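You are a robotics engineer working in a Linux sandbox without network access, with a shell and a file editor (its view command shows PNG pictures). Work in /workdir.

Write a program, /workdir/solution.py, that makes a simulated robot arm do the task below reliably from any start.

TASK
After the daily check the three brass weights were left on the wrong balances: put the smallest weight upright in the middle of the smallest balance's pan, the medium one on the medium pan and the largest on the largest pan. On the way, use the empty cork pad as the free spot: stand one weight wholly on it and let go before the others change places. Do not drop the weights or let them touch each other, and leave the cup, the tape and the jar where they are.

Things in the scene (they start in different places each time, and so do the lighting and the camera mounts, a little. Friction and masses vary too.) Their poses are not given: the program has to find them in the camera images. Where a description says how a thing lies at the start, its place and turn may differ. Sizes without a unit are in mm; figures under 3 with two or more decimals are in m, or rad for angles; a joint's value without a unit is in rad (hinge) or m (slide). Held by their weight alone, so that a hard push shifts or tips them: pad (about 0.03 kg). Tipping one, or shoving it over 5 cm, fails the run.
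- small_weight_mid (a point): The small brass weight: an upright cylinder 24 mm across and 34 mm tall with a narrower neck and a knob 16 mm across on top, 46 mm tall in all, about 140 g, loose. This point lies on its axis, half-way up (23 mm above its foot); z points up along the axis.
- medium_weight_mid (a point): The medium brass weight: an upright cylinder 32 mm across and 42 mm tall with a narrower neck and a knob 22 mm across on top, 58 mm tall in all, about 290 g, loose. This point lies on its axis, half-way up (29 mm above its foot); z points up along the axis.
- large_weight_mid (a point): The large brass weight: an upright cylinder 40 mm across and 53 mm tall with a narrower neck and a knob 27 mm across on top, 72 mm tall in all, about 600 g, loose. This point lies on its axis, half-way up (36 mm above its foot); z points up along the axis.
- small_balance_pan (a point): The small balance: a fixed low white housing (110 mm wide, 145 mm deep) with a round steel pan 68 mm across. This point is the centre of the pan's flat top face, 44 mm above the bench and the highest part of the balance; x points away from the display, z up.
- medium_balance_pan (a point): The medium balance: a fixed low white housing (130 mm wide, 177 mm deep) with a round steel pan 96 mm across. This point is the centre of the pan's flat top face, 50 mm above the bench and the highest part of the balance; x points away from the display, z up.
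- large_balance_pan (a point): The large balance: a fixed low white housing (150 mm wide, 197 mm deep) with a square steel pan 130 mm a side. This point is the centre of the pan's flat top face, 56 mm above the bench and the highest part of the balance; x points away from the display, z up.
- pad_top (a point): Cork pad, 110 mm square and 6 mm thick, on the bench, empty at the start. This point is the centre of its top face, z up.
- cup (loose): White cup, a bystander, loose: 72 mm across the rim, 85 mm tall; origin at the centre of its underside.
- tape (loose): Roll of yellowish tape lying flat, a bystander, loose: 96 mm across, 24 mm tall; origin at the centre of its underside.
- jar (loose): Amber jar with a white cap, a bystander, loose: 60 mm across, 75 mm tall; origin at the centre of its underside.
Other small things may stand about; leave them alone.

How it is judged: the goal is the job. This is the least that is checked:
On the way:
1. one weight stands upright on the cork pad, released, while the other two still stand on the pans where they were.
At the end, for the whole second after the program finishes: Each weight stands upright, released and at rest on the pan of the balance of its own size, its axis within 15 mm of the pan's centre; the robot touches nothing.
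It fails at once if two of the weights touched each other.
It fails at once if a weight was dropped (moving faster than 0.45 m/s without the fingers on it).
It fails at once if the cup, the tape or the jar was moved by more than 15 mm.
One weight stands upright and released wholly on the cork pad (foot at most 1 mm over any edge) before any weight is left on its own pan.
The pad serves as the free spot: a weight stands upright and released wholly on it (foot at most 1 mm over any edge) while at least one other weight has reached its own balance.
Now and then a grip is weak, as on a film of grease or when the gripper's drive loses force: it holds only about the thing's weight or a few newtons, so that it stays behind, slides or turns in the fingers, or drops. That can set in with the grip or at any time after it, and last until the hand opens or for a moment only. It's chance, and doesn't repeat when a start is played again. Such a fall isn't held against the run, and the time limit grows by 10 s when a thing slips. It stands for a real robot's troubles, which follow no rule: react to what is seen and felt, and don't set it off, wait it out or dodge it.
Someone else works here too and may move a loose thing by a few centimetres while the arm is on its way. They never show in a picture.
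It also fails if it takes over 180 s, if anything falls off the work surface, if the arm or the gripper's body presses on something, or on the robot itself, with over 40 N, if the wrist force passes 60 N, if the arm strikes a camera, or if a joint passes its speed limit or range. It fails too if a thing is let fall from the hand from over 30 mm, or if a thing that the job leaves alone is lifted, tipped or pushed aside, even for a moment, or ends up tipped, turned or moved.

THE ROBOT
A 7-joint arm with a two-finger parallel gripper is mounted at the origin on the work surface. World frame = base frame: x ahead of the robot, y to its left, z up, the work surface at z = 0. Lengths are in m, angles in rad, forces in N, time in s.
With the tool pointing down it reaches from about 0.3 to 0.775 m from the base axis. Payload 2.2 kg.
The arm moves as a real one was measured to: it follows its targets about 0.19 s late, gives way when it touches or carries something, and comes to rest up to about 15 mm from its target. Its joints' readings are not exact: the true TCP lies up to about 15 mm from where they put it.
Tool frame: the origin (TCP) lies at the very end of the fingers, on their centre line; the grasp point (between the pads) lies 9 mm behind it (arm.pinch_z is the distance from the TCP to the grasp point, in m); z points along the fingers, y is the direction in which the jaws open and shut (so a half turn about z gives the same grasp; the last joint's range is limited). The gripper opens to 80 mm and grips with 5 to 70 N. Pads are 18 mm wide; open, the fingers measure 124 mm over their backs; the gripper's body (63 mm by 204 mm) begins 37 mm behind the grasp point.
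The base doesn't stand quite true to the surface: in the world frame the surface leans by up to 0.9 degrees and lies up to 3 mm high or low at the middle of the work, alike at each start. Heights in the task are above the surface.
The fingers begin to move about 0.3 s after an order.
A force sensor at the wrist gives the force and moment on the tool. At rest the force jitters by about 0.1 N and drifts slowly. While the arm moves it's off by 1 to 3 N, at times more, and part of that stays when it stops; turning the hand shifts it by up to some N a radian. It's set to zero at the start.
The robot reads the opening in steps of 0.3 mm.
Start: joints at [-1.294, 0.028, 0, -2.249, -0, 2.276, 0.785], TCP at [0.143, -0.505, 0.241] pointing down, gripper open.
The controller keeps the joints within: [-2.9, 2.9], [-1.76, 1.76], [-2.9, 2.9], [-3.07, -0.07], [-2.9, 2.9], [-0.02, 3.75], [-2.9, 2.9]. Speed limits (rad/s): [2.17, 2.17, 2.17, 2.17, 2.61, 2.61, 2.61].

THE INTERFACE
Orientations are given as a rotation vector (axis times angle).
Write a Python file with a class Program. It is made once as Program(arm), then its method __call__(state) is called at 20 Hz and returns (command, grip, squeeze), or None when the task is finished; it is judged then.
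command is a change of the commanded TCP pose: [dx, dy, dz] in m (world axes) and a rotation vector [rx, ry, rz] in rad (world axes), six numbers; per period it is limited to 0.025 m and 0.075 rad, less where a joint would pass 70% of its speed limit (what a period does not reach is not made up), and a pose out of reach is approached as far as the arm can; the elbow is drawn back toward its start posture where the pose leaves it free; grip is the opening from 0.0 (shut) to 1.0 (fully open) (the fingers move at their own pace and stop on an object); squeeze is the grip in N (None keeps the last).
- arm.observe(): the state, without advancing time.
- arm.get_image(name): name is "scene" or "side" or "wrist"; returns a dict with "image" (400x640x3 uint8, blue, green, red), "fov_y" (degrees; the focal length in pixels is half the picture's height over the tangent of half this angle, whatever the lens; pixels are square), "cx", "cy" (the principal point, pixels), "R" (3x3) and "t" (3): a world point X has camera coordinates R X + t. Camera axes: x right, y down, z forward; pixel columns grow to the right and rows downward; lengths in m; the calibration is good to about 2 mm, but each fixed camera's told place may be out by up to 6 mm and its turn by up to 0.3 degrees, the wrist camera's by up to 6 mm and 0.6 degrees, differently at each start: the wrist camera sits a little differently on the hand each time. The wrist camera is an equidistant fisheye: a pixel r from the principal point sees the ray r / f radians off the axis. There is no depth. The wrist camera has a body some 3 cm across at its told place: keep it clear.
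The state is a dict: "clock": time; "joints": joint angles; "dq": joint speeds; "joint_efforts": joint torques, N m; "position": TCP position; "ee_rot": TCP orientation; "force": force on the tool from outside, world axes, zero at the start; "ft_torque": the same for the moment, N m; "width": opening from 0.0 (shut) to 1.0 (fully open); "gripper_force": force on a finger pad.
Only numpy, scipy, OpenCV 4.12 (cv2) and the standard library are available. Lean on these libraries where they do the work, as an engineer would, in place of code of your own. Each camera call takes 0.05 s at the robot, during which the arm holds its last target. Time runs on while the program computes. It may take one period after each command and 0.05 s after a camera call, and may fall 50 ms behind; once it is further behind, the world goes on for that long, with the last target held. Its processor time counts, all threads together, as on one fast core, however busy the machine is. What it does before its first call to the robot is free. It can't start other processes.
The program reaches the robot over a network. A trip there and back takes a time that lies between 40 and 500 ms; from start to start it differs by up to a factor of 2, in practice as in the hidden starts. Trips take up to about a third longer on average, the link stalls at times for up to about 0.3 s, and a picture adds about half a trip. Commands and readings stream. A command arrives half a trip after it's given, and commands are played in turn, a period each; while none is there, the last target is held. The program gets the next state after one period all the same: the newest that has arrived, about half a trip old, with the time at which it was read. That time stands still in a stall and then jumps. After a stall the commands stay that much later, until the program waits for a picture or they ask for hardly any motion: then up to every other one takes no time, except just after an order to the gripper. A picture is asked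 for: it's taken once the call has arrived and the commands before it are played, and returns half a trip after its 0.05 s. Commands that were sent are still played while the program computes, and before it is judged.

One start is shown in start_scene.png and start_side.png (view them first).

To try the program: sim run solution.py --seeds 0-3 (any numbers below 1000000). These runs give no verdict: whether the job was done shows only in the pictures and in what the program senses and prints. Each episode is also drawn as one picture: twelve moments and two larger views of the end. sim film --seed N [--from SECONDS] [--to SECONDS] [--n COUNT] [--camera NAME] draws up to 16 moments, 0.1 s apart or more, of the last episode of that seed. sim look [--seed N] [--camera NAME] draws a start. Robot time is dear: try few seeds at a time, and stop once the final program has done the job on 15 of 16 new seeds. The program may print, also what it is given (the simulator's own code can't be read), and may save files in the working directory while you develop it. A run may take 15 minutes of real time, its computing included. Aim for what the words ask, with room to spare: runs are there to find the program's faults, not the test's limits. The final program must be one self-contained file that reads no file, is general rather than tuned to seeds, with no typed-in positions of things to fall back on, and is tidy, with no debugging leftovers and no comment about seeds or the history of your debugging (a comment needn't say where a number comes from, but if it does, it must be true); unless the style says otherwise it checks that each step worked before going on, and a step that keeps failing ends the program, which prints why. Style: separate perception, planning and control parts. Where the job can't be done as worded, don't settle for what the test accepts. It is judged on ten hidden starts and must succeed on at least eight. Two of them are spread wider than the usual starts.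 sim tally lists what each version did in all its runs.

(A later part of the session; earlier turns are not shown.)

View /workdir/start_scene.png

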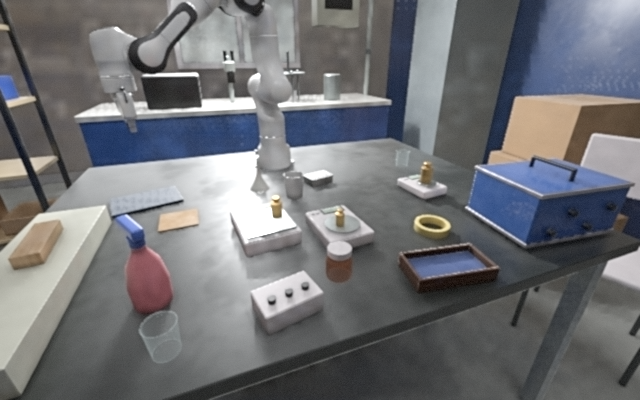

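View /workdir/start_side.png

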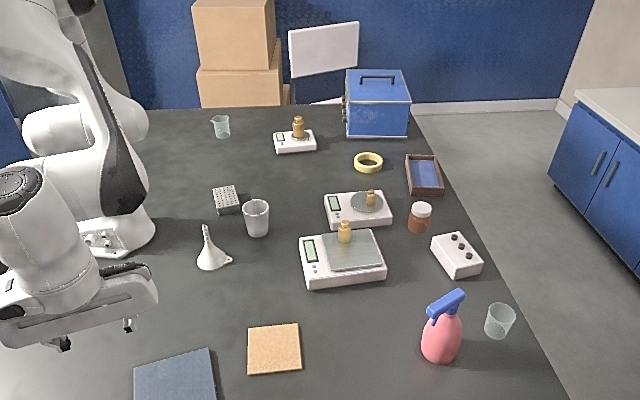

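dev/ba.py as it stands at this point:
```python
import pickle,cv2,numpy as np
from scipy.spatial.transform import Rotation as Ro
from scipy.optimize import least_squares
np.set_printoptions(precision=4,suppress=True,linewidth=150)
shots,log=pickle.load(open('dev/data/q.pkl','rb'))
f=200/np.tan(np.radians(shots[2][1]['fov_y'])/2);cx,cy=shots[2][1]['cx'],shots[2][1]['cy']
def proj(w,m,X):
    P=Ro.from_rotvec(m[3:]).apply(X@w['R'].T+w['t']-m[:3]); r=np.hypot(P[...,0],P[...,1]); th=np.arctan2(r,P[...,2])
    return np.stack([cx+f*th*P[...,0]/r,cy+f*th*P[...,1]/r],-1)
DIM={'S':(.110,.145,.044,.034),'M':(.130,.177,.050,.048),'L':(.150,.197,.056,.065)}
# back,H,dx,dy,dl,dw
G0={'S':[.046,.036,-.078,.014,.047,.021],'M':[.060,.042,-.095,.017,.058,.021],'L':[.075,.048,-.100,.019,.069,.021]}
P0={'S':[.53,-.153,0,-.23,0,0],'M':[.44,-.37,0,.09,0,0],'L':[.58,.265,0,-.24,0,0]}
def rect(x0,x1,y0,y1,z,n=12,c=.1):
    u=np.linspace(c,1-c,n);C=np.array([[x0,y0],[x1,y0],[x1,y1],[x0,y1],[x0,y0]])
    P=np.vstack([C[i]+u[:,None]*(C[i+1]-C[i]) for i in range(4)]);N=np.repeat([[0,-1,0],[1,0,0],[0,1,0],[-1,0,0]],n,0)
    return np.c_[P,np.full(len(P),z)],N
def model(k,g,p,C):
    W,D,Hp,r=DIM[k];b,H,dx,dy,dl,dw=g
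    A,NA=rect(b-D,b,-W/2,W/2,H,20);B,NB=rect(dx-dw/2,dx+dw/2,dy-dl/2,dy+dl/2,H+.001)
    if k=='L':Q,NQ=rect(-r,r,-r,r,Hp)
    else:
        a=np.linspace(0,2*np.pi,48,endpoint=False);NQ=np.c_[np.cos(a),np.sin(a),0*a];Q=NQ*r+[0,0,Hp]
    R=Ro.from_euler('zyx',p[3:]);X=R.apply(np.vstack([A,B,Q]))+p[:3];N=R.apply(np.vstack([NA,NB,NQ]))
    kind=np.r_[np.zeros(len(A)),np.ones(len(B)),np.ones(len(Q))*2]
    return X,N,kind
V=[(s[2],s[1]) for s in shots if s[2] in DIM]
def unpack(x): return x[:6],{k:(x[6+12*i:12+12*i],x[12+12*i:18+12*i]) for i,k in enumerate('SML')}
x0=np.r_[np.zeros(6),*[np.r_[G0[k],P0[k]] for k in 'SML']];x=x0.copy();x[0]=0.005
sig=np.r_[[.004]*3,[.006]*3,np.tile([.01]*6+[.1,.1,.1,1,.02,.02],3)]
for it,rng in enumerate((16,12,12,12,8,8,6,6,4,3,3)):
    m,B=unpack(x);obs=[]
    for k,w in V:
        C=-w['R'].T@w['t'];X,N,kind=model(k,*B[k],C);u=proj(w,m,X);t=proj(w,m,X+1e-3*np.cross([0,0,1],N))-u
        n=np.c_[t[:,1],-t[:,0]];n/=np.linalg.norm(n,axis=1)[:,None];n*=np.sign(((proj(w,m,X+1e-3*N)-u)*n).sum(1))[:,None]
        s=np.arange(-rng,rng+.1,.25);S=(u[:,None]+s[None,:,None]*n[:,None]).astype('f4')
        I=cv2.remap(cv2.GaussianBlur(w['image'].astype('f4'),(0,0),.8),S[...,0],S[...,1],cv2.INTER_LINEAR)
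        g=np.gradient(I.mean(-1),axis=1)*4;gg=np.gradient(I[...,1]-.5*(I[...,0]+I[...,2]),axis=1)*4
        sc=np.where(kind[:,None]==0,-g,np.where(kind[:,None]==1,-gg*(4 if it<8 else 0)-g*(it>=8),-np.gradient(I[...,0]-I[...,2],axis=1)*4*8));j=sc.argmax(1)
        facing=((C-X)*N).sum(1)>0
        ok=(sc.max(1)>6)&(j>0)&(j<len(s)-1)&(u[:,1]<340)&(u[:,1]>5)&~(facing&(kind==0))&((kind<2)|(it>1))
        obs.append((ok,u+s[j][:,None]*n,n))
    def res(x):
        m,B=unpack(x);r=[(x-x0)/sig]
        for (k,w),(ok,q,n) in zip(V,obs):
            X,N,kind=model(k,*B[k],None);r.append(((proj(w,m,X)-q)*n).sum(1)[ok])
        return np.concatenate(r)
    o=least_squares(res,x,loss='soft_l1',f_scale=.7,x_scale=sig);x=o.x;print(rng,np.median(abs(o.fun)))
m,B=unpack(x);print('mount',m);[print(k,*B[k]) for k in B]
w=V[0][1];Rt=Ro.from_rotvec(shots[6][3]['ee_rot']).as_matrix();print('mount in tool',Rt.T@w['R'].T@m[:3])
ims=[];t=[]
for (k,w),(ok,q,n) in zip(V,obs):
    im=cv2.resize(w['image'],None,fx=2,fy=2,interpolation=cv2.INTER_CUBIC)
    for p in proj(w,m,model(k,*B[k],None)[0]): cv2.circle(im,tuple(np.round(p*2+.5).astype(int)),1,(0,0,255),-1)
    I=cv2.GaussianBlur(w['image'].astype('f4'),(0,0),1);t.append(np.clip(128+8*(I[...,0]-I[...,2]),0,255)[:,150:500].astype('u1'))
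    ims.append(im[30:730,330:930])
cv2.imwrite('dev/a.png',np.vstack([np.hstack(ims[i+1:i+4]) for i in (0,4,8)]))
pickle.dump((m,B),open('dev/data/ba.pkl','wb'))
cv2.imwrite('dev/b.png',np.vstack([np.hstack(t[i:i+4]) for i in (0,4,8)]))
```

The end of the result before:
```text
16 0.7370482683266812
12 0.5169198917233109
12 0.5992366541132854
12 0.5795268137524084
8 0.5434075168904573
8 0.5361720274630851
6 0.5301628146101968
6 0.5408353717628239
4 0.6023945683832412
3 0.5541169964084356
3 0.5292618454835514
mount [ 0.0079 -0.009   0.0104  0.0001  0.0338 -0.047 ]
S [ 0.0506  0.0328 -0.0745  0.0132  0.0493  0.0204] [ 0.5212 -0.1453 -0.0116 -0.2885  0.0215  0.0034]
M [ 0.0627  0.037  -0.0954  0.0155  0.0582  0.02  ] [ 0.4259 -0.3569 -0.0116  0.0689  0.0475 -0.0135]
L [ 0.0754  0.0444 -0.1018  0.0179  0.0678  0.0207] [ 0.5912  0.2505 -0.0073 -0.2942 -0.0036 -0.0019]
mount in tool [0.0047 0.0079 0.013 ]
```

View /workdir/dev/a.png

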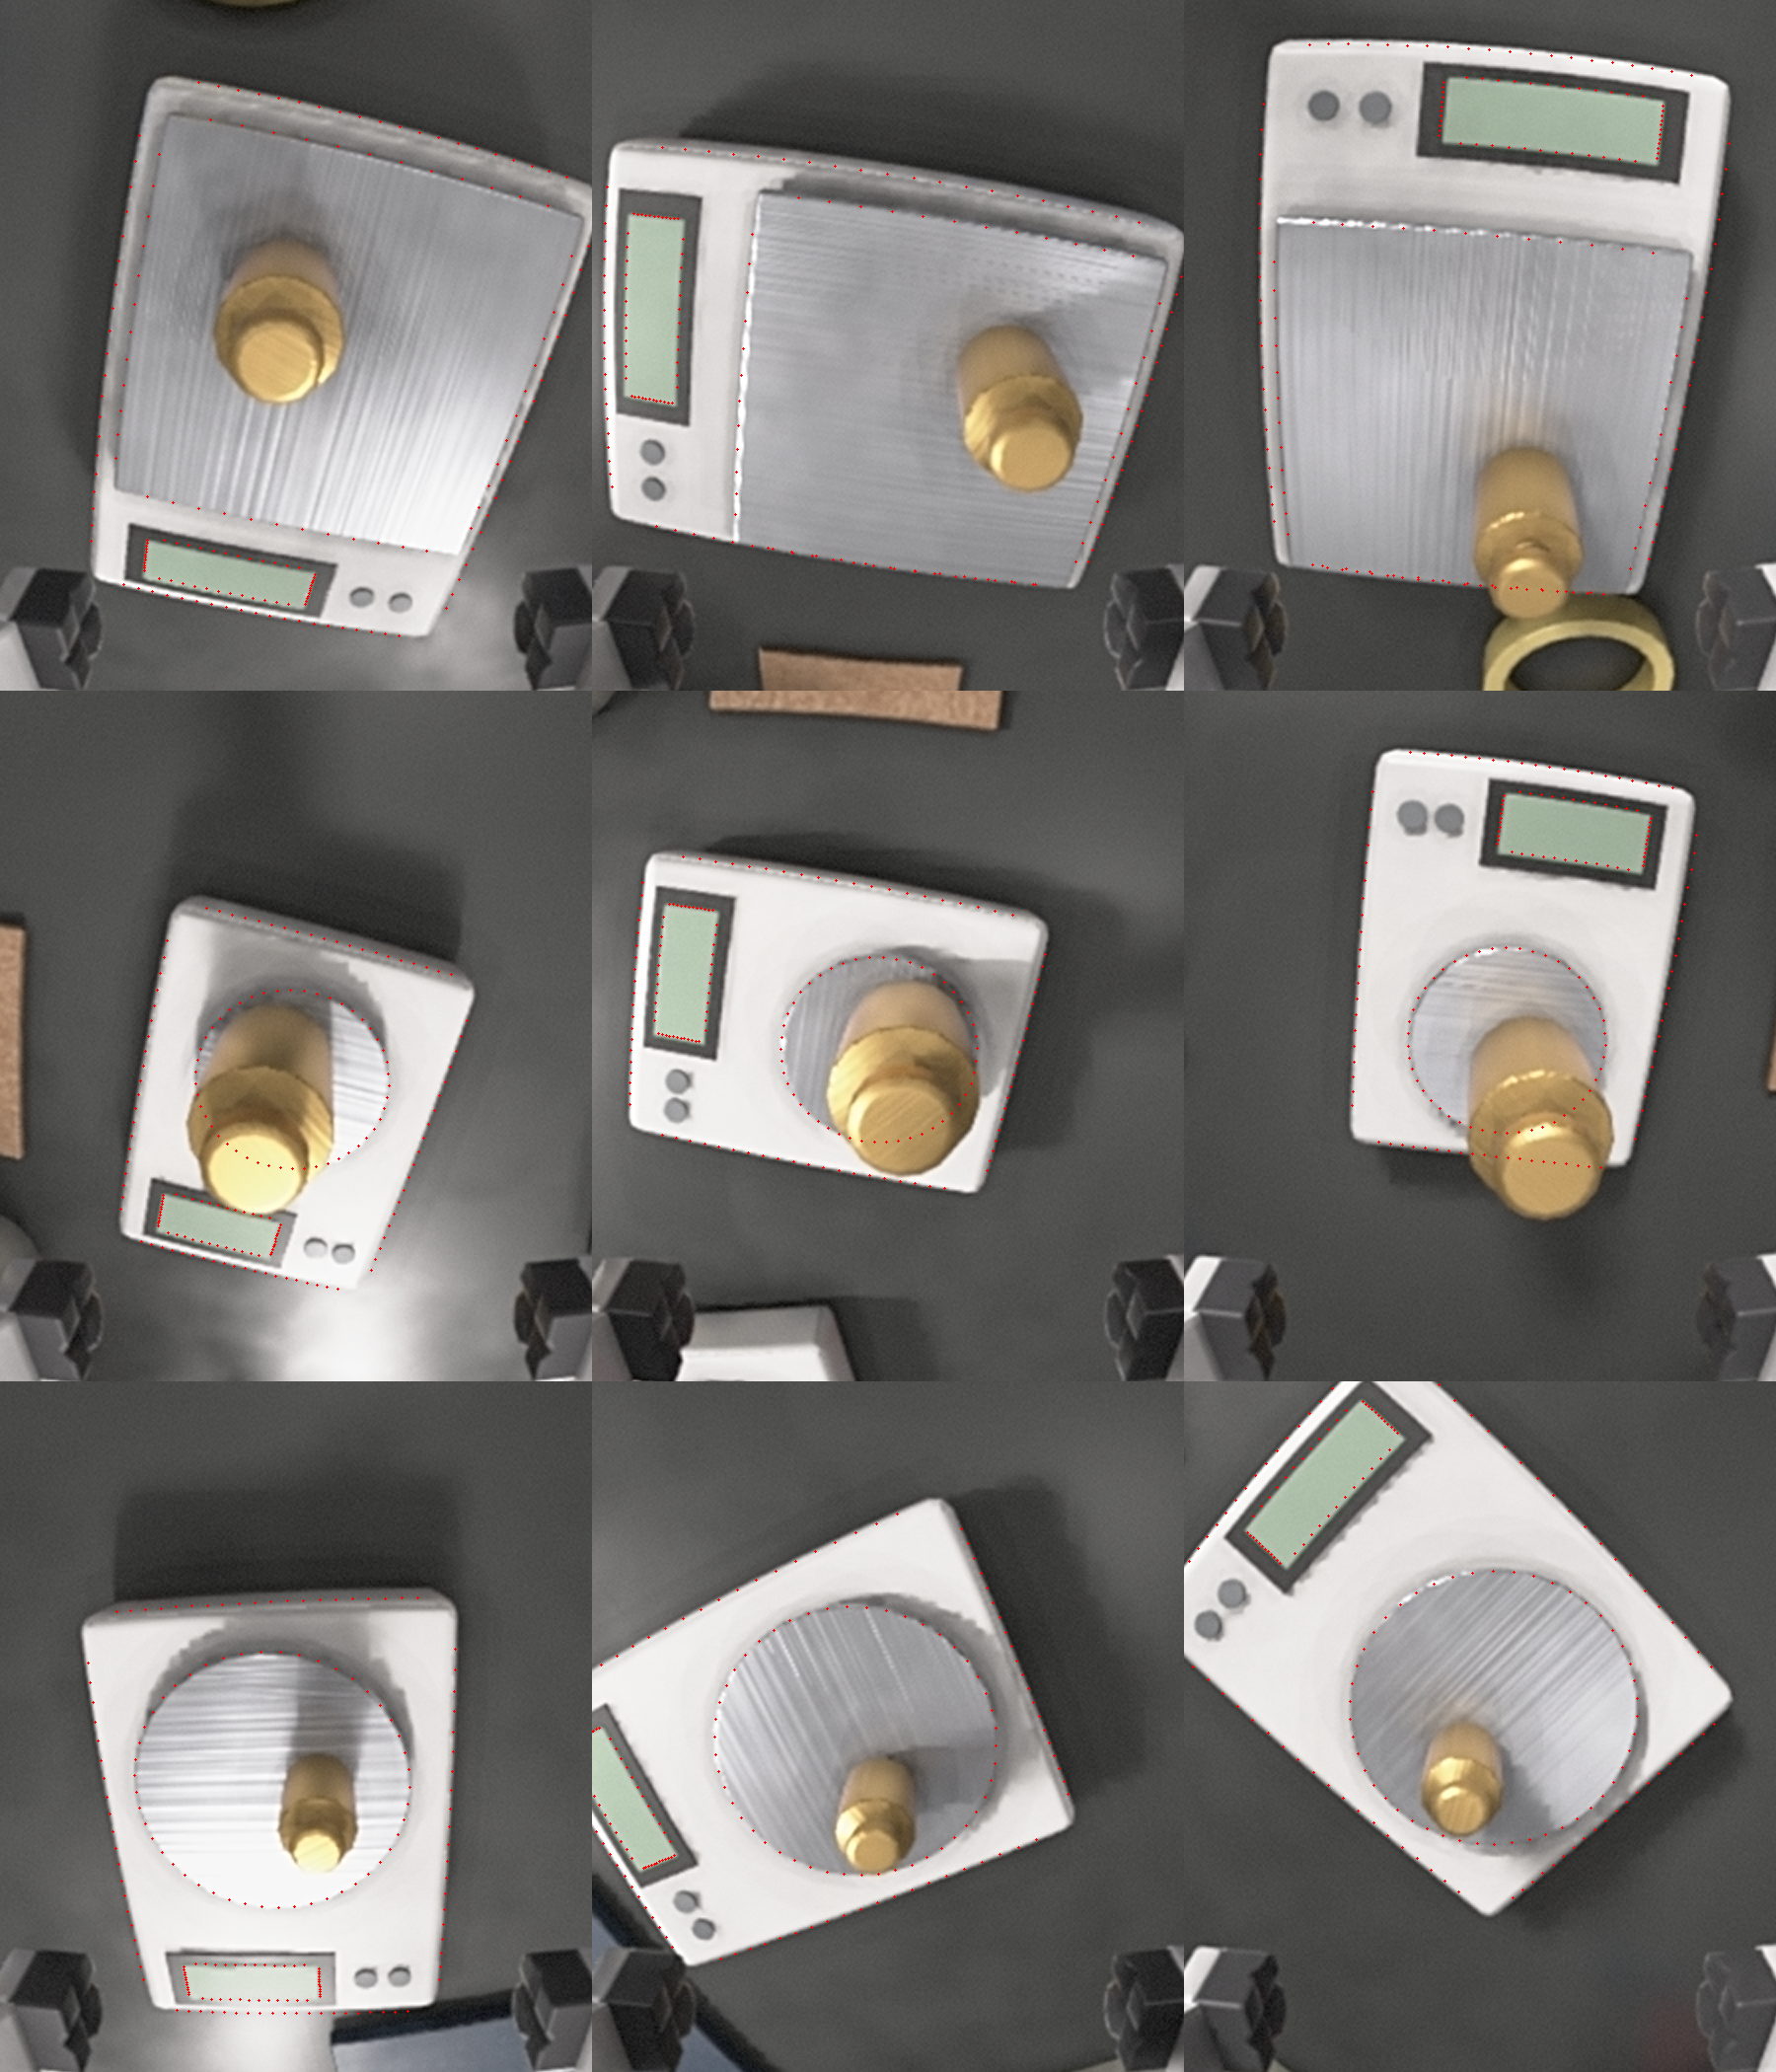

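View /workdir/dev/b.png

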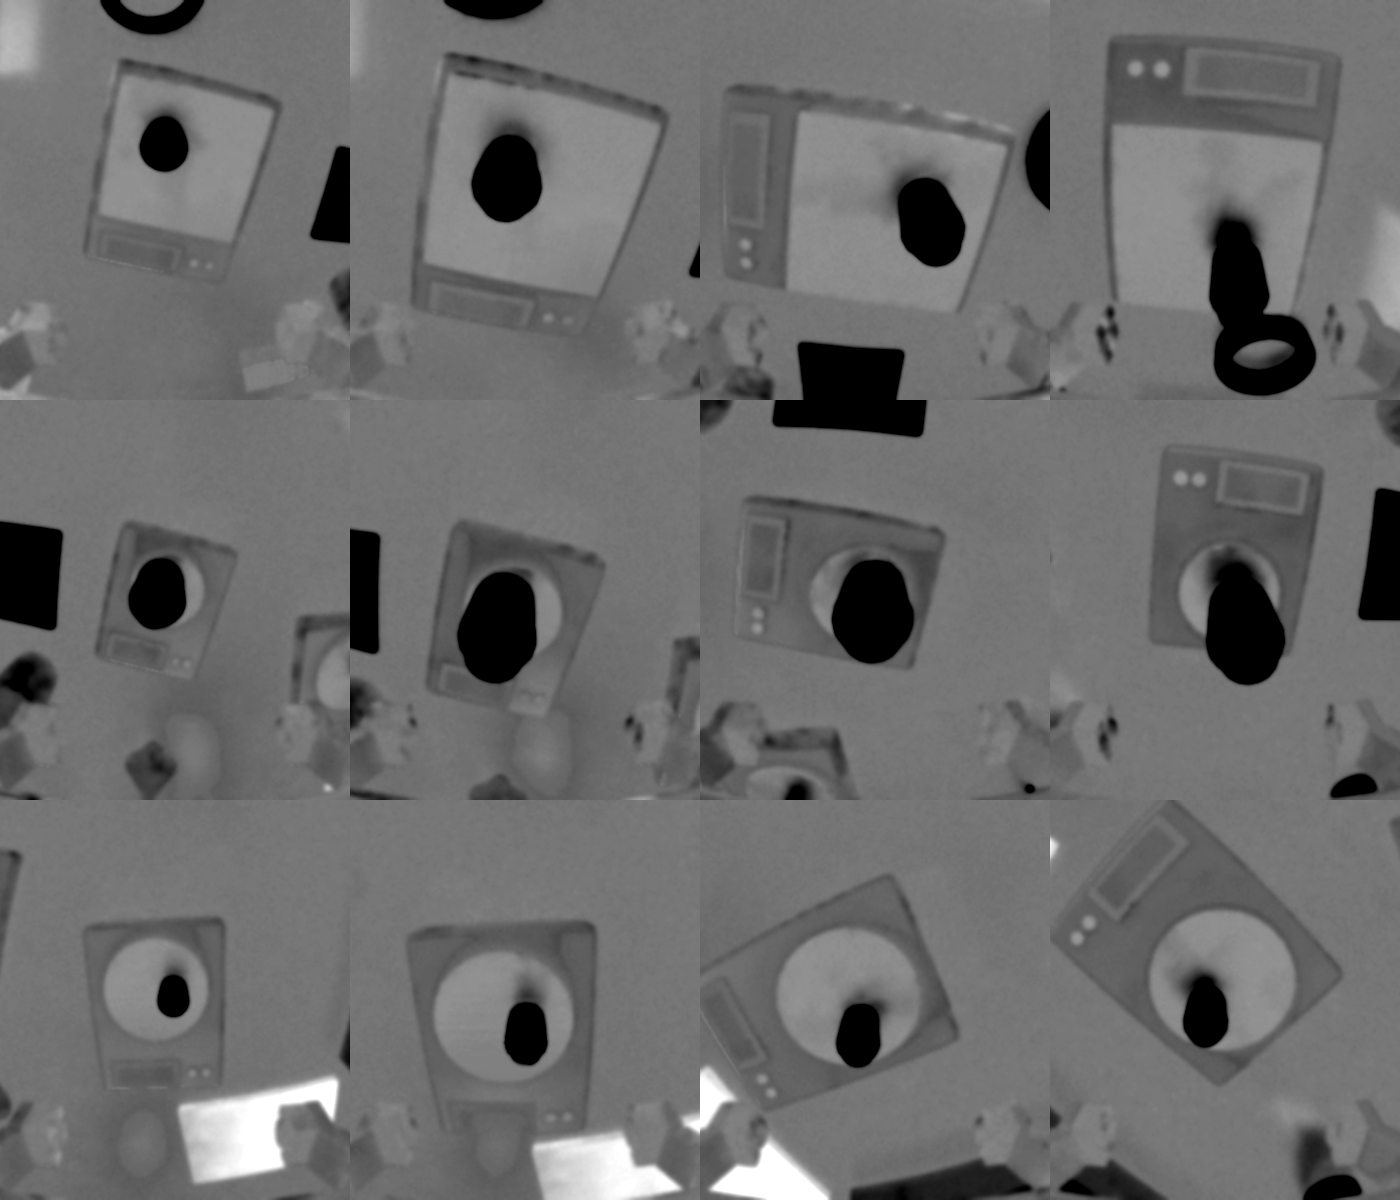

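```bash
cd /workdir; cat > dev/v4.py <<'E'
import pickle,cv2,numpy as np
np.set_printoptions(precision=1,suppress=True,linewidth=170)
from scipy.spatial.transform import Rotation as Ro
shots,log=pickle.load(open('dev/data/q.pkl','rb'))
p=log[0][0]['position'].copy();R=Ro.from_rotvec(log[0][0]['ee_rot']);z=0
for i,(st,c) in enumerate(log):
    if c is None:break
    d=np.array(c[0],float);p=p+d[:3];R=Ro.from_rotvec(d[3:])*R
    z=z+1 if not d.any() else 0
    if z in(4,8,12,20): print(z,round(st['clock'],2),p*1e3,(st['position']-p)*1e3,(Ro.from_rotvec(st['ee_rot'])*R.inv()).as_rotvec()*1e3,st['force'],st['ft_torque']*1e3,round(abs(st['dq']).max(),3))
E
python3 dev/v4.py
```

```text
4 2.59 [ 550. -300.  360.] [-2.9  5.4 -1. ] [ -1.8 -22.5 -26.3] [-1.1 -0.3 -0. ] [-0.6 29.9 20.9] 0.179
8 2.8 [ 550. -300.  360.] [ 0.5  3.2 -1.4] [ -1.  -20.9 -14.9] [-1.2 -0.7 -0.4] [-53.   90.9   9.5] 0.103
12 3.0 [ 550. -300.  360.] [ 0.2  1.5 -1.2] [ -4.3 -19.  -13. ] [-1.4 -1.  -0.1] [-33.5  92.9  16.1] 0.095
20 3.38 [ 550. -300.  360.] [ 0.4  0.9 -1.4] [-10.4 -15.6 -11. ] [-1.4 -0.6 -0.3] [-29.2  83.   13.3] 0.087
4 5.8 [550.   0. 360.] [ 4.2 -2.1 -0.5] [-11.9  19.2  20.5] [-1.5 -0.3 -0.1] [15.1 19.5  7.9] 0.081
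8 5.99 [550.   0. 360.] [ 4.2 -2.9 -0.6] [-12.   19.3  18.1] [-1.3 -0.4 -0.2] [-17.4  11.4  13.2] 0.095
12 6.2 [550.   0. 360.] [ 4.2 -3.8 -0.6] [-12.   19.4  16.5] [-1.4 -0.5 -0.1] [-15.3  15.4  10.2] 0.088
20 6.6 [550.   0. 360.] [ 4.2 -3.5 -0.6] [-12.1  19.4  17.1] [-1.4 -0.6 -0.1] [-13.8   9.6  10.9] 0.076
4 8.96 [550. 300. 360.] [-2.3 -0.5 -1.9] [20.9 -7.3 13.2] [-1.5 -0.7  0. ] [-27.2  38.3  16. ] 0.097
8 9.16 [550. 300. 360.] [-0.3 -1.2 -1.7] [18.2 -8.4 10.4] [-1.4 -0.7 -0. ] [-55.8  38.7  13.1] 0.095
12 9.35 [550. 300. 360.] [ 0.3 -1.8 -1.6] [ 15.3 -10.1   8.9] [-1.4 -0.8  0. ] [-46.9  39.9  11.8] 0.085
20 9.76 [550. 300. 360.] [ 0.8 -2.  -1.8] [  9.6 -12.9   8.1] [-1.6 -1.   0. ] [-39.1  49.4  18.7] 0.068
4 12.13 [580. 265. 240.] [ 0.9 -3.3  2.5] [-16.9   8.9  -9.2] [-1.5 -0.7 -0.3] [ 0.3 13.5  8.9] 0.023
8 12.33 [580. 265. 240.] [ 0.9 -3.2  2.4] [-18.    8.1  -8.5] [-1.3 -0.4  0.1] [11.4 15.4 10.2] 0.024
12 12.53 [580. 265. 240.] [ 0.9 -3.1  2.4] [-19.3   7.4  -8. ] [-1.4 -0.4  0.1] [ 9.3 12.3 12.7] 0.021
20 12.93 [580. 265. 240.] [ 1.  -3.3  2.3] [-20.3   7.   -7.6] [-1.6 -0.4 -0. ] [ 8.7 21.8  8.1] 0.019
4 14.28 [580. 265. 160.] [ 0.4 -3.2  1.5] [-17.4   9.9  -6.3] [-1.5 -0.6 -0.6] [ 9.9  8.7 18.1] 0.06
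8 14.49 [580. 265. 160.] [ 0.6 -3.2  0. ] [-17.9   9.5  -6.2] [-1.4 -0.6  0.2] [9.1 9.3 8. ] 0.008
12 14.68 [580. 265. 160.] [ 0.7 -3.1  0. ] [-18.1   9.   -6.1] [-1.6 -0.6 -0.1] [ 3.3 18.8 17.1] 0.009
20 15.08 [580. 265. 160.] [ 0.7 -3.1  0. ] [-18.3   8.9  -6.4] [-1.6 -0.5  0. ] [ 0.5 13.7  6.4] 0.006
4 17.44 [580. 265. 160.] [ 0.6 -0.1  3.5] [ -1.5   7.8 -36.2] [-1.1 -2.8 -0.4] [-131.    29.    48.5] 0.172
8 17.64 [580. 265. 160.] [ 0.6 -0.1  3.5] [ -1.4   7.7 -18.4] [-1.  -2.7 -0.4] [-142.9   15.6   31.7] 0.041
12 17.85 [580. 265. 160.] [ 0.9 -0.8  3.4] [ -2.6   7.4 -13.7] [-1.2 -2.2 -0.6] [-119.4   23.9   29.7] 0.04
20 18.24 [580. 265. 160.] [ 1.2 -2.   2.5] [-11.3   4.8  -9.3] [-1.1 -2.6 -0.3] [-106.6   24.8   28.8] 0.056
4 20.67 [580. 265. 160.] [0.5 0.3 2.9] [  2.    6.3 -28.9] [ 1.1 -1.9 -0.3] [-129.9 -101.6   21.1] 0.12
8 20.87 [580. 265. 160.] [ 0.7 -0.3  2.7] [  1.    6.  -16.2] [ 0.8 -1.9 -0.1] [-124.9  -79.9   18.7] 0.043
12 21.06 [580. 265. 160.] [ 1.1 -1.5  2.1] [ -4.2   4.7 -12.1] [ 0.7 -2.2 -0.1] [-121.9  -85.7   16.6] 0.07
20 21.46 [580. 265. 160.] [ 1.  -2.2  0.7] [-13.2   3.3  -7.7] [ 0.7 -1.5 -0.2] [-103.2  -82.2    8.5] 0.067
4 27.4 [525.  25. 240.] [ 9.4  8.1 -3.5] [ 3.9 11.9 27.1] [-1.5 -1.   0.3] [-69.4  41.1  13.9] 0.114
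8 27.61 [525.  25. 240.] [ 6.6  0.9 -2.2] [ 4.9 11.4 27.7] [-1.7 -0.8  0.2] [-56.8  39.5  13.7] 0.059
12 27.81 [525.  25. 240.] [ 5.9  1.4 -2.3] [ 5.2 12.  29.9] [-1.5 -0.5  0.1] [-27.3  35.2  16.9] 0.073
20 28.22 [525.  25. 240.] [ 5.8  1.9 -2.6] [ 5.8 12.5 31.7] [-1.9 -0.4  0. ] [-27.8  36.9  19.1] 0.064
4 29.86 [525.  25. 160.] [-0.7 -0.   1.9] [-7.3 14.8 35.6] [-1.3 -0.3 -0.5] [-12.5  21.1  16.8] 0.083
8 30.06 [525.  25. 160.] [-0.6 -0.  -0. ] [-6.5 15.4 35.4] [-1.5 -0.5  0.3] [-1.3 30.1 11.2] 0.04
12 30.15 [525.  25. 160.] [-0.5 -0.  -0. ] [-6.  15.2 35.2] [-1.7 -0.8  0.2] [-6.8 16.6 13.3] 0.034
20 30.65 [525.  25. 160.] [-0.5  0.2 -0.1] [-3.9 15.2 35. ] [-1.3 -0.5  0.2] [-15.2  17.6   6.9] 0.026
4 33.13 [ 530. -153.  240.] [ 3.4  2.9 -5.4] [ -5.7 -15.2  33.1] [-1.1 -0.6 -0.2] [-44.6  77.9   8.4] 0.053
8 33.33 [ 530. -153.  240.] [ 3.4  0.1 -4.2] [ -5.8 -15.4  33.1] [-1.5 -0.6 -0.1] [-28.6  80.8  14.1] 0.022
12 33.54 [ 530. -153.  240.] [ 3.5  0.7 -4.2] [ -4.9 -15.5  34.2] [-1.5 -0.5 -0.1] [-8.5 79.2 11.1] 0.043
20 33.93 [ 530. -153.  240.] [ 3.6  1.  -4.4] [ -3.1 -15.8  34.4] [-1.7 -0.6 -0.2] [-23.5  73.5  10.2] 0.039
4 35.42 [ 530. -153.  160.] [-0.4  1.3 12.2] [-0.8 11.5 34.6] [-1.9 -1.  -0.8] [-34.4  36.7  21.3] 0.207
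8 35.62 [ 530. -153.  160.] [-0.3  1.1  0.3] [-0.5 15.9 34.8] [-1.3 -0.8 -0.2] [-30.7  33.9  10.3] 0.027
12 35.83 [ 530. -153.  160.] [-0.1  1.1  0. ] [ 0.3 15.1 34.6] [-1.7 -0.5 -0.1] [-29.4  40.7  20.5] 0.021
20 36.23 [ 530. -153.  160.] [-0.1  1.3 -0. ] [ 2.  14.4 34.4] [-1.4 -0.6  0.2] [-24.6  32.2   9.8] 0.019
4 38.73 [ 530. -153.  160.] [0.5 2.1 0.4] [ 8.9  8.6 15.5] [-0.8 -2.1 -0.1] [-141.    40.6   26.7] 0.122
8 38.93 [ 530. -153.  160.] [0.5 2.1 0.4] [ 9.   8.5 27.5] [-0.9 -2.3 -0.3] [-147.3   39.1   31.1] 0.023
12 39.12 [ 530. -153.  160.] [0.5 2.1 0.4] [ 9.   8.5 29.9] [-1.  -2.1 -0.1] [-138.9   34.4   24.4] 0.004
20 39.53 [ 530. -153.  160.] [0.3 1.4 0.4] [ 8.6  8.7 31.2] [-0.9 -2.3 -0.2] [-143.6   35.8   27.2] 0.024
4 41.88 [ 530. -153.  160.] [0.9 2.  1.4] [ 9.9  4.7 16.4] [ 0.5 -1.9  0. ] [-148.1  -60.7   14. ] 0.114
8 42.09 [ 530. -153.  160.] [0.9 2.  1.4] [10.   4.7 28. ] [ 1.  -2.  -0.4] [-153.2  -60.9   17.7] 0.024
12 42.28 [ 530. -153.  160.] [0.7 1.5 1.3] [ 9.5  4.9 30.4] [ 1.  -2.  -0.1] [-152.7  -64.6   14.5] 0.032
20 42.69 [ 530. -153.  160.] [0.4 0.7 1. ] [ 5.6  6.7 32.9] [ 0.9 -1.9  0.1] [-146.1  -65.3   14.2] 0.046
4 48.63 [ 440. -370.  240.] [-1.4  2.1  0.8] [-28.1  -3.7  84.3] [-1.5 -1.5 -0. ] [-24.7 104.    5. ] 0.059
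8 48.83 [ 440. -370.  240.] [-1.4  0.   0.3] [-27.4  -3.3  85.1] [-1.6 -0.6  0.2] [13.7 83.  12.8] 0.062
12 49.03 [ 440. -370.  240.] [-0.3  0.9 -0.1] [-25.8  -4.1  87.2] [-1.4 -0.6  0.2] [21.5 80.2 13.5] 0.062
20 49.44 [ 440. -370.  240.] [-0.   1.  -0.2] [-23.1  -6.6  87.1] [-1.5 -0.7  0.3] [10.9 88.5 18.6] 0.054
4 50.89 [ 440. -370.  160.] [-0.5  0.8  1.6] [-3.9 22.1 89.2] [-1.9 -0.5 -0.7] [-21.3  41.5  15.9] 0.059
8 51.09 [ 440. -370.  160.] [-0.5  0.6  0.4] [-3.2 21.5 88.9] [-1.5 -0.9 -0.1] [-30.8  48.1  20.5] 0.021
12 51.29 [ 440. -370.  160.] [-0.3  0.8  0.3] [-2.3 20.3 88.8] [-1.7 -0.6  0.3] [-39.4  46.4  19.6] 0.027
20 51.68 [ 440. -370.  160.] [-0.1  1.   0.2] [-0.2 18.3 88.5] [-1.6 -0.6  0.2] [-33.8  48.7  14.9] 0.024
4 54.12 [ 440. -370.  160.] [1.6 2.7 0.2] [11.4  4.  64.5] [-1.1 -2.4  0.2] [-141.4   64.5   32.3] 0.098
8 54.33 [ 440. -370.  160.] [1.6 2.7 0.2] [11.4  3.9 74. ] [-1.2 -2.1  0.1] [-129.4   84.    21. ] 0.02
12 54.53 [ 440. -370.  160.] [1.6 2.7 0.2] [11.4  3.9 76.3] [-1.3 -1.8  0.2] [-130.   74.   26.] 0.007
20 54.93 [ 440. -370.  160.] [1.5 2.6 0.2] [11.4  3.9 77.9] [-1.1 -2.   0. ] [-126.9   80.8   28.7] 0.007
4 57.29 [ 440. -370.  160.] [1.9 2.4 1.3] [10.4  0.5 65.4] [ 0.5 -2.5  0.2] [-169.9    0.6   34.5] 0.093
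8 57.48 [ 440. -370.  160.] [1.9 2.4 1.3] [10.4  0.4 74.6] [ 0.3 -2.4  0. ] [-167.8   -0.6   17.8] 0.024
12 57.69 [ 440. -370.  160.] [1.7 2.2 1.2] [10.3  0.5 77.2] [ 0.  -2.5  0.1] [-156.4    4.3   16. ] 0.018
20 58.09 [ 440. -370.  160.] [0.8 1.3 0.9] [ 7.6  3.7 79.4] [ 0.5 -2.4 -0.1] [-160.9   -4.9   24.6] 0.043
4 65.04 [560. 230. 200.] [-2.7 -1.1  0.5] [ 19.7 -11.6 102.3] [-1.4 -0.7  0.1] [-33.   41.8  13.9] 0.107
8 65.24 [560. 230. 200.] [-0.8 -1.1 -0.1] [ 15.7 -12.6 101.6] [-1.6 -0.9 -0.3] [-49.   47.7  15.4] 0.085
12 65.44 [560. 230. 200.] [-0.1 -2.  -0.2] [ 11.3 -14.2 100.9] [-1.6 -0.7 -0.2] [-39.1  48.4  16. ] 0.077
20 65.84 [560. 230. 200.] [ 0.4 -2.5 -0.6] [  3.5 -16.5 101.6] [-1.5 -0.8  0.1] [-28.9  64.   19.7] 0.04
4 68.05 [555. 240.  85.] [-0.  -4.2  4.5] [-11.3  11.7 110.3] [-1.8 -0.5 -0.4] [18.  33.1 21.7] 0.043
8 68.25 [555. 240.  85.] [-0.2 -4.1  2.4] [-11.9  11.8 108.9] [-1.6 -0.9  0.1] [ 0.6 26.8 13.6] 0.025
12 68.43 [555. 240.  85.] [-0.2 -4.   2.4] [-12.   11.5 107.1] [-1.4 -0.7  0.2] [-4.7 23.9 12.4] 0.022
20 68.84 [555. 240.  85.] [-0.3 -3.8  2.2] [-12.4  11.4 103.6] [-1.7 -0.6  0.1] [-4.  19.5 16.7] 0.02
4 72.81 [555.  240.   50.5] [-2.1 -3.9 11.3] [-13.1  10.8  88.9] [-3.4 -1.8  5. ] [-194.2  461.    18.2] 0.004
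8 73.02 [555.  240.   50.5] [-2.1 -3.9 11.2] [-13.2  10.7  88.6] [-3.4 -1.5  5.1] [-202.   475.3   22.6] 0.003
12 73.22 [555.  240.   50.5] [-2.2 -3.9 11.2] [-13.3  10.7  88.3] [-3.4 -1.8  5.2] [-210.5  485.9   18.9] 0.005
20 73.62 [555.  240.   50.5] [-2.2 -3.9 11.2] [-13.4  10.7  87.8] [-3.7 -1.9  5.9] [-219.   513.9   28. ] 0.002
4 76.08 [555. 240. 200.] [ 4.9 -1.2 -6.5] [ -7.9 -19.2  84.8] [-1.7 -0.9  0.3] [-1.9 68.5 19.3] 0.045
8 76.28 [555. 240. 200.] [ 4.7 -1.3 -4.7] [ -8.  -19.4  84.8] [-1.5 -0.5 -0.2] [-13.1  62.   11.6] 0.005
12 76.47 [555. 240. 200.] [ 4.7 -1.4 -4.7] [ -8.2 -19.1  84.9] [-1.7 -0.7  0.1] [-7.6 65.  21. ] 0.002
20 76.88 [555. 240. 200.] [ 4.7 -1.4 -4.7] [ -8.2 -19.   84.9] [-1.6 -0.6 -0.2] [ 2.3 64.2 16.3] 0.002
```

```bash
cd /workdir; python3 - <<'E'
s=open('dev/ba.py').read()
s=s.replace("r=[(x-x0)/sig]","r=[]").replace("        return np.concatenate(r)","        r=np.concatenate(r);r=np.sign(r)*np.sqrt(2*.49*(np.sqrt(1+r*r/.49)-1))\n        return np.r_[r,(x-x0)/sig*np.r_[[6]*6,[1]*36]]").replace("loss='soft_l1',f_scale=.7,","")
s+='''
for sh in shots:
  if sh[2] in('touch',): print('touch',sh[3]['position'], 'pan z',B['L'][1][2]+.056)
'''
open('dev/ba.py','w').write(s)
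import pickle,cv2,numpy as np
shots,log=pickle.load(open('dev/data/q.pkl','rb'))
G=lambda im:(255*(im/255)**0.6).astype(np.uint8)
med=G(np.median([s[1]['image'] for s in shots[2:20]],axis=0))
c=np.hstack([med[290:400,130:230],G(shots[-1][1]['image'])[290:400,270:370],med[290:400,410:510]])
cv2.imwrite('dev/b.png',cv2.resize(c,None,fx=6,fy=6,interpolation=cv2.INTER_CUBIC))
E
python3 dev/ba.py | tail -7
```

View /workdir/dev/b.png

```text
3 0.6331203114509263
mount [ 0.001  -0.0039 -0.0015 -0.0036  0.0049  0.0015]
S [ 0.0506  0.0325 -0.0745  0.0133  0.0494  0.0204] [ 0.5212 -0.146   0.0012 -0.2327  0.0153  0.0031]
M [ 0.0626  0.0369 -0.0955  0.0155  0.0582  0.0197] [ 0.4255 -0.3577  0.0011  0.1241  0.0392 -0.0127]
L [ 0.0757  0.0444 -0.1013  0.018   0.0678  0.0208] [ 0.5916  0.2513  0.0052 -0.2377 -0.0085 -0.0018]
mount in tool [ 0.0042  0.001  -0.    ]
touch [0.5528 0.2361 0.0617] pan z 0.06122022573188783
```

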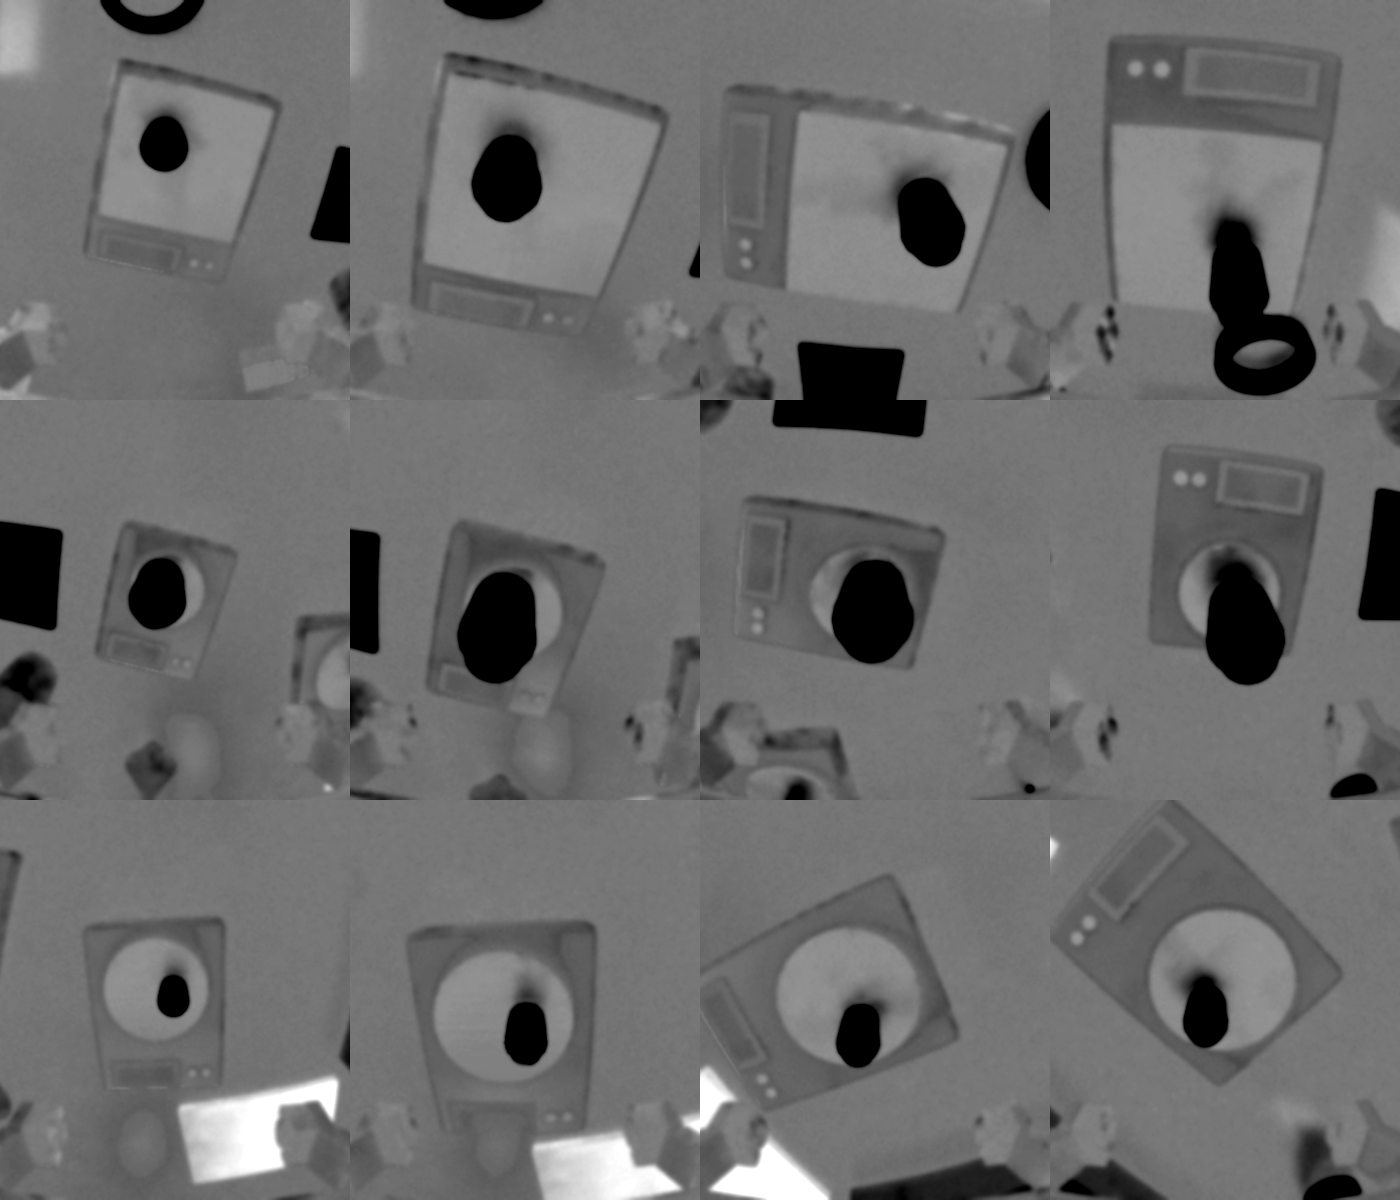

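```bash
cd /workdir; cat > dev/v5.py <<'E'
import pickle,cv2,numpy as np
from scipy.spatial.transform import Rotation as Ro
np.set_printoptions(precision=1,suppress=True)
shots,log=pickle.load(open('dev/data/q.pkl','rb'))
G=lambda im:(255*(im/255)**0.6).astype(np.uint8)
med=G(np.median([s[1]['image'] for s in shots[2:20]],axis=0))
c=np.hstack([med[290:400,130:230],G(shots[-1][1]['image'])[290:400,270:370],med[290:400,410:510]])
cv2.imwrite('dev/b.png',cv2.resize(c,None,fx=6,fy=6,interpolation=cv2.INTER_CUBIC))
m,B=pickle.load(open('dev/data/ba.pkl','rb'))
w=shots[-1][1];st=shots[-1][3];Rt=Ro.from_rotvec(st['ee_rot']).as_matrix();f=200/np.tan(np.radians(w['fov_y'])/2)
Rc=Rt.T@w['R'].T;C=Rt.T@(-w['R'].T@w['t']-st['position']);print(repr(C*1e3),Ro.from_matrix(Rc).as_rotvec()*1e3)
C=C+Rc@m[:3];Rc=Rc@Ro.from_rotvec(-m[3:]).as_matrix()
def bp(u,v,x):
    a=np.array([u-w['cx'],v-w['cy']]);r=np.linalg.norm(a);d=Rc@np.r_[a/r*np.sin(r/f),np.cos(r/f)];return (C+d*(x-C[0])/d[0])*1e3
for p,x in [((182.9,303.6),9),((457.1,302.6),9),((170.9,329.9),9),((469.6,328.4),9),((185.4,365.1),-9),((455.4,363.4),-9),((208.9,304.9),9),((430.1,304.9),9),((195.9,332.6),9),((443.4,332.1),9),((206.6,366.1),-9),((425.4,365.1),-9),((172.1,301.4),9),((156.6,327.1),9)]: print(p,bp(*p,x*1e-3))
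E
python3 dev/v5.py
```

View /workdir/dev/b.png

```text
array([ 77.6,   3.5, -91.4]) [-288.  -290.3 1551.8]
(182.9, 303.6) [  9.  -47.9  -5.1]
(457.1, 302.6) [ 9.  51.6 -3.4]
(170.9, 329.9) [  9.  -46.9 -19.5]
(469.6, 328.4) [  9.   51.4 -17.6]
(185.4, 365.1) [ -9.  -46.5 -19.3]
(455.4, 363.4) [ -9.   50.9 -17.3]
(208.9, 304.9) [  9.  -37.7  -4.5]
(430.1, 304.9) [ 9.  41.  -3.6]
(195.9, 332.6) [  9.  -37.7 -19.3]
(443.4, 332.1) [  9.   41.8 -18.1]
(206.6, 366.1) [ -9.  -38.4 -18.4]
(425.4, 365.1) [ -9.   39.5 -16.5]
(172.1, 301.4) [  9.  -52.7  -4.5]
(156.6, 327.1) [  9.  -52.6 -19.2]
```

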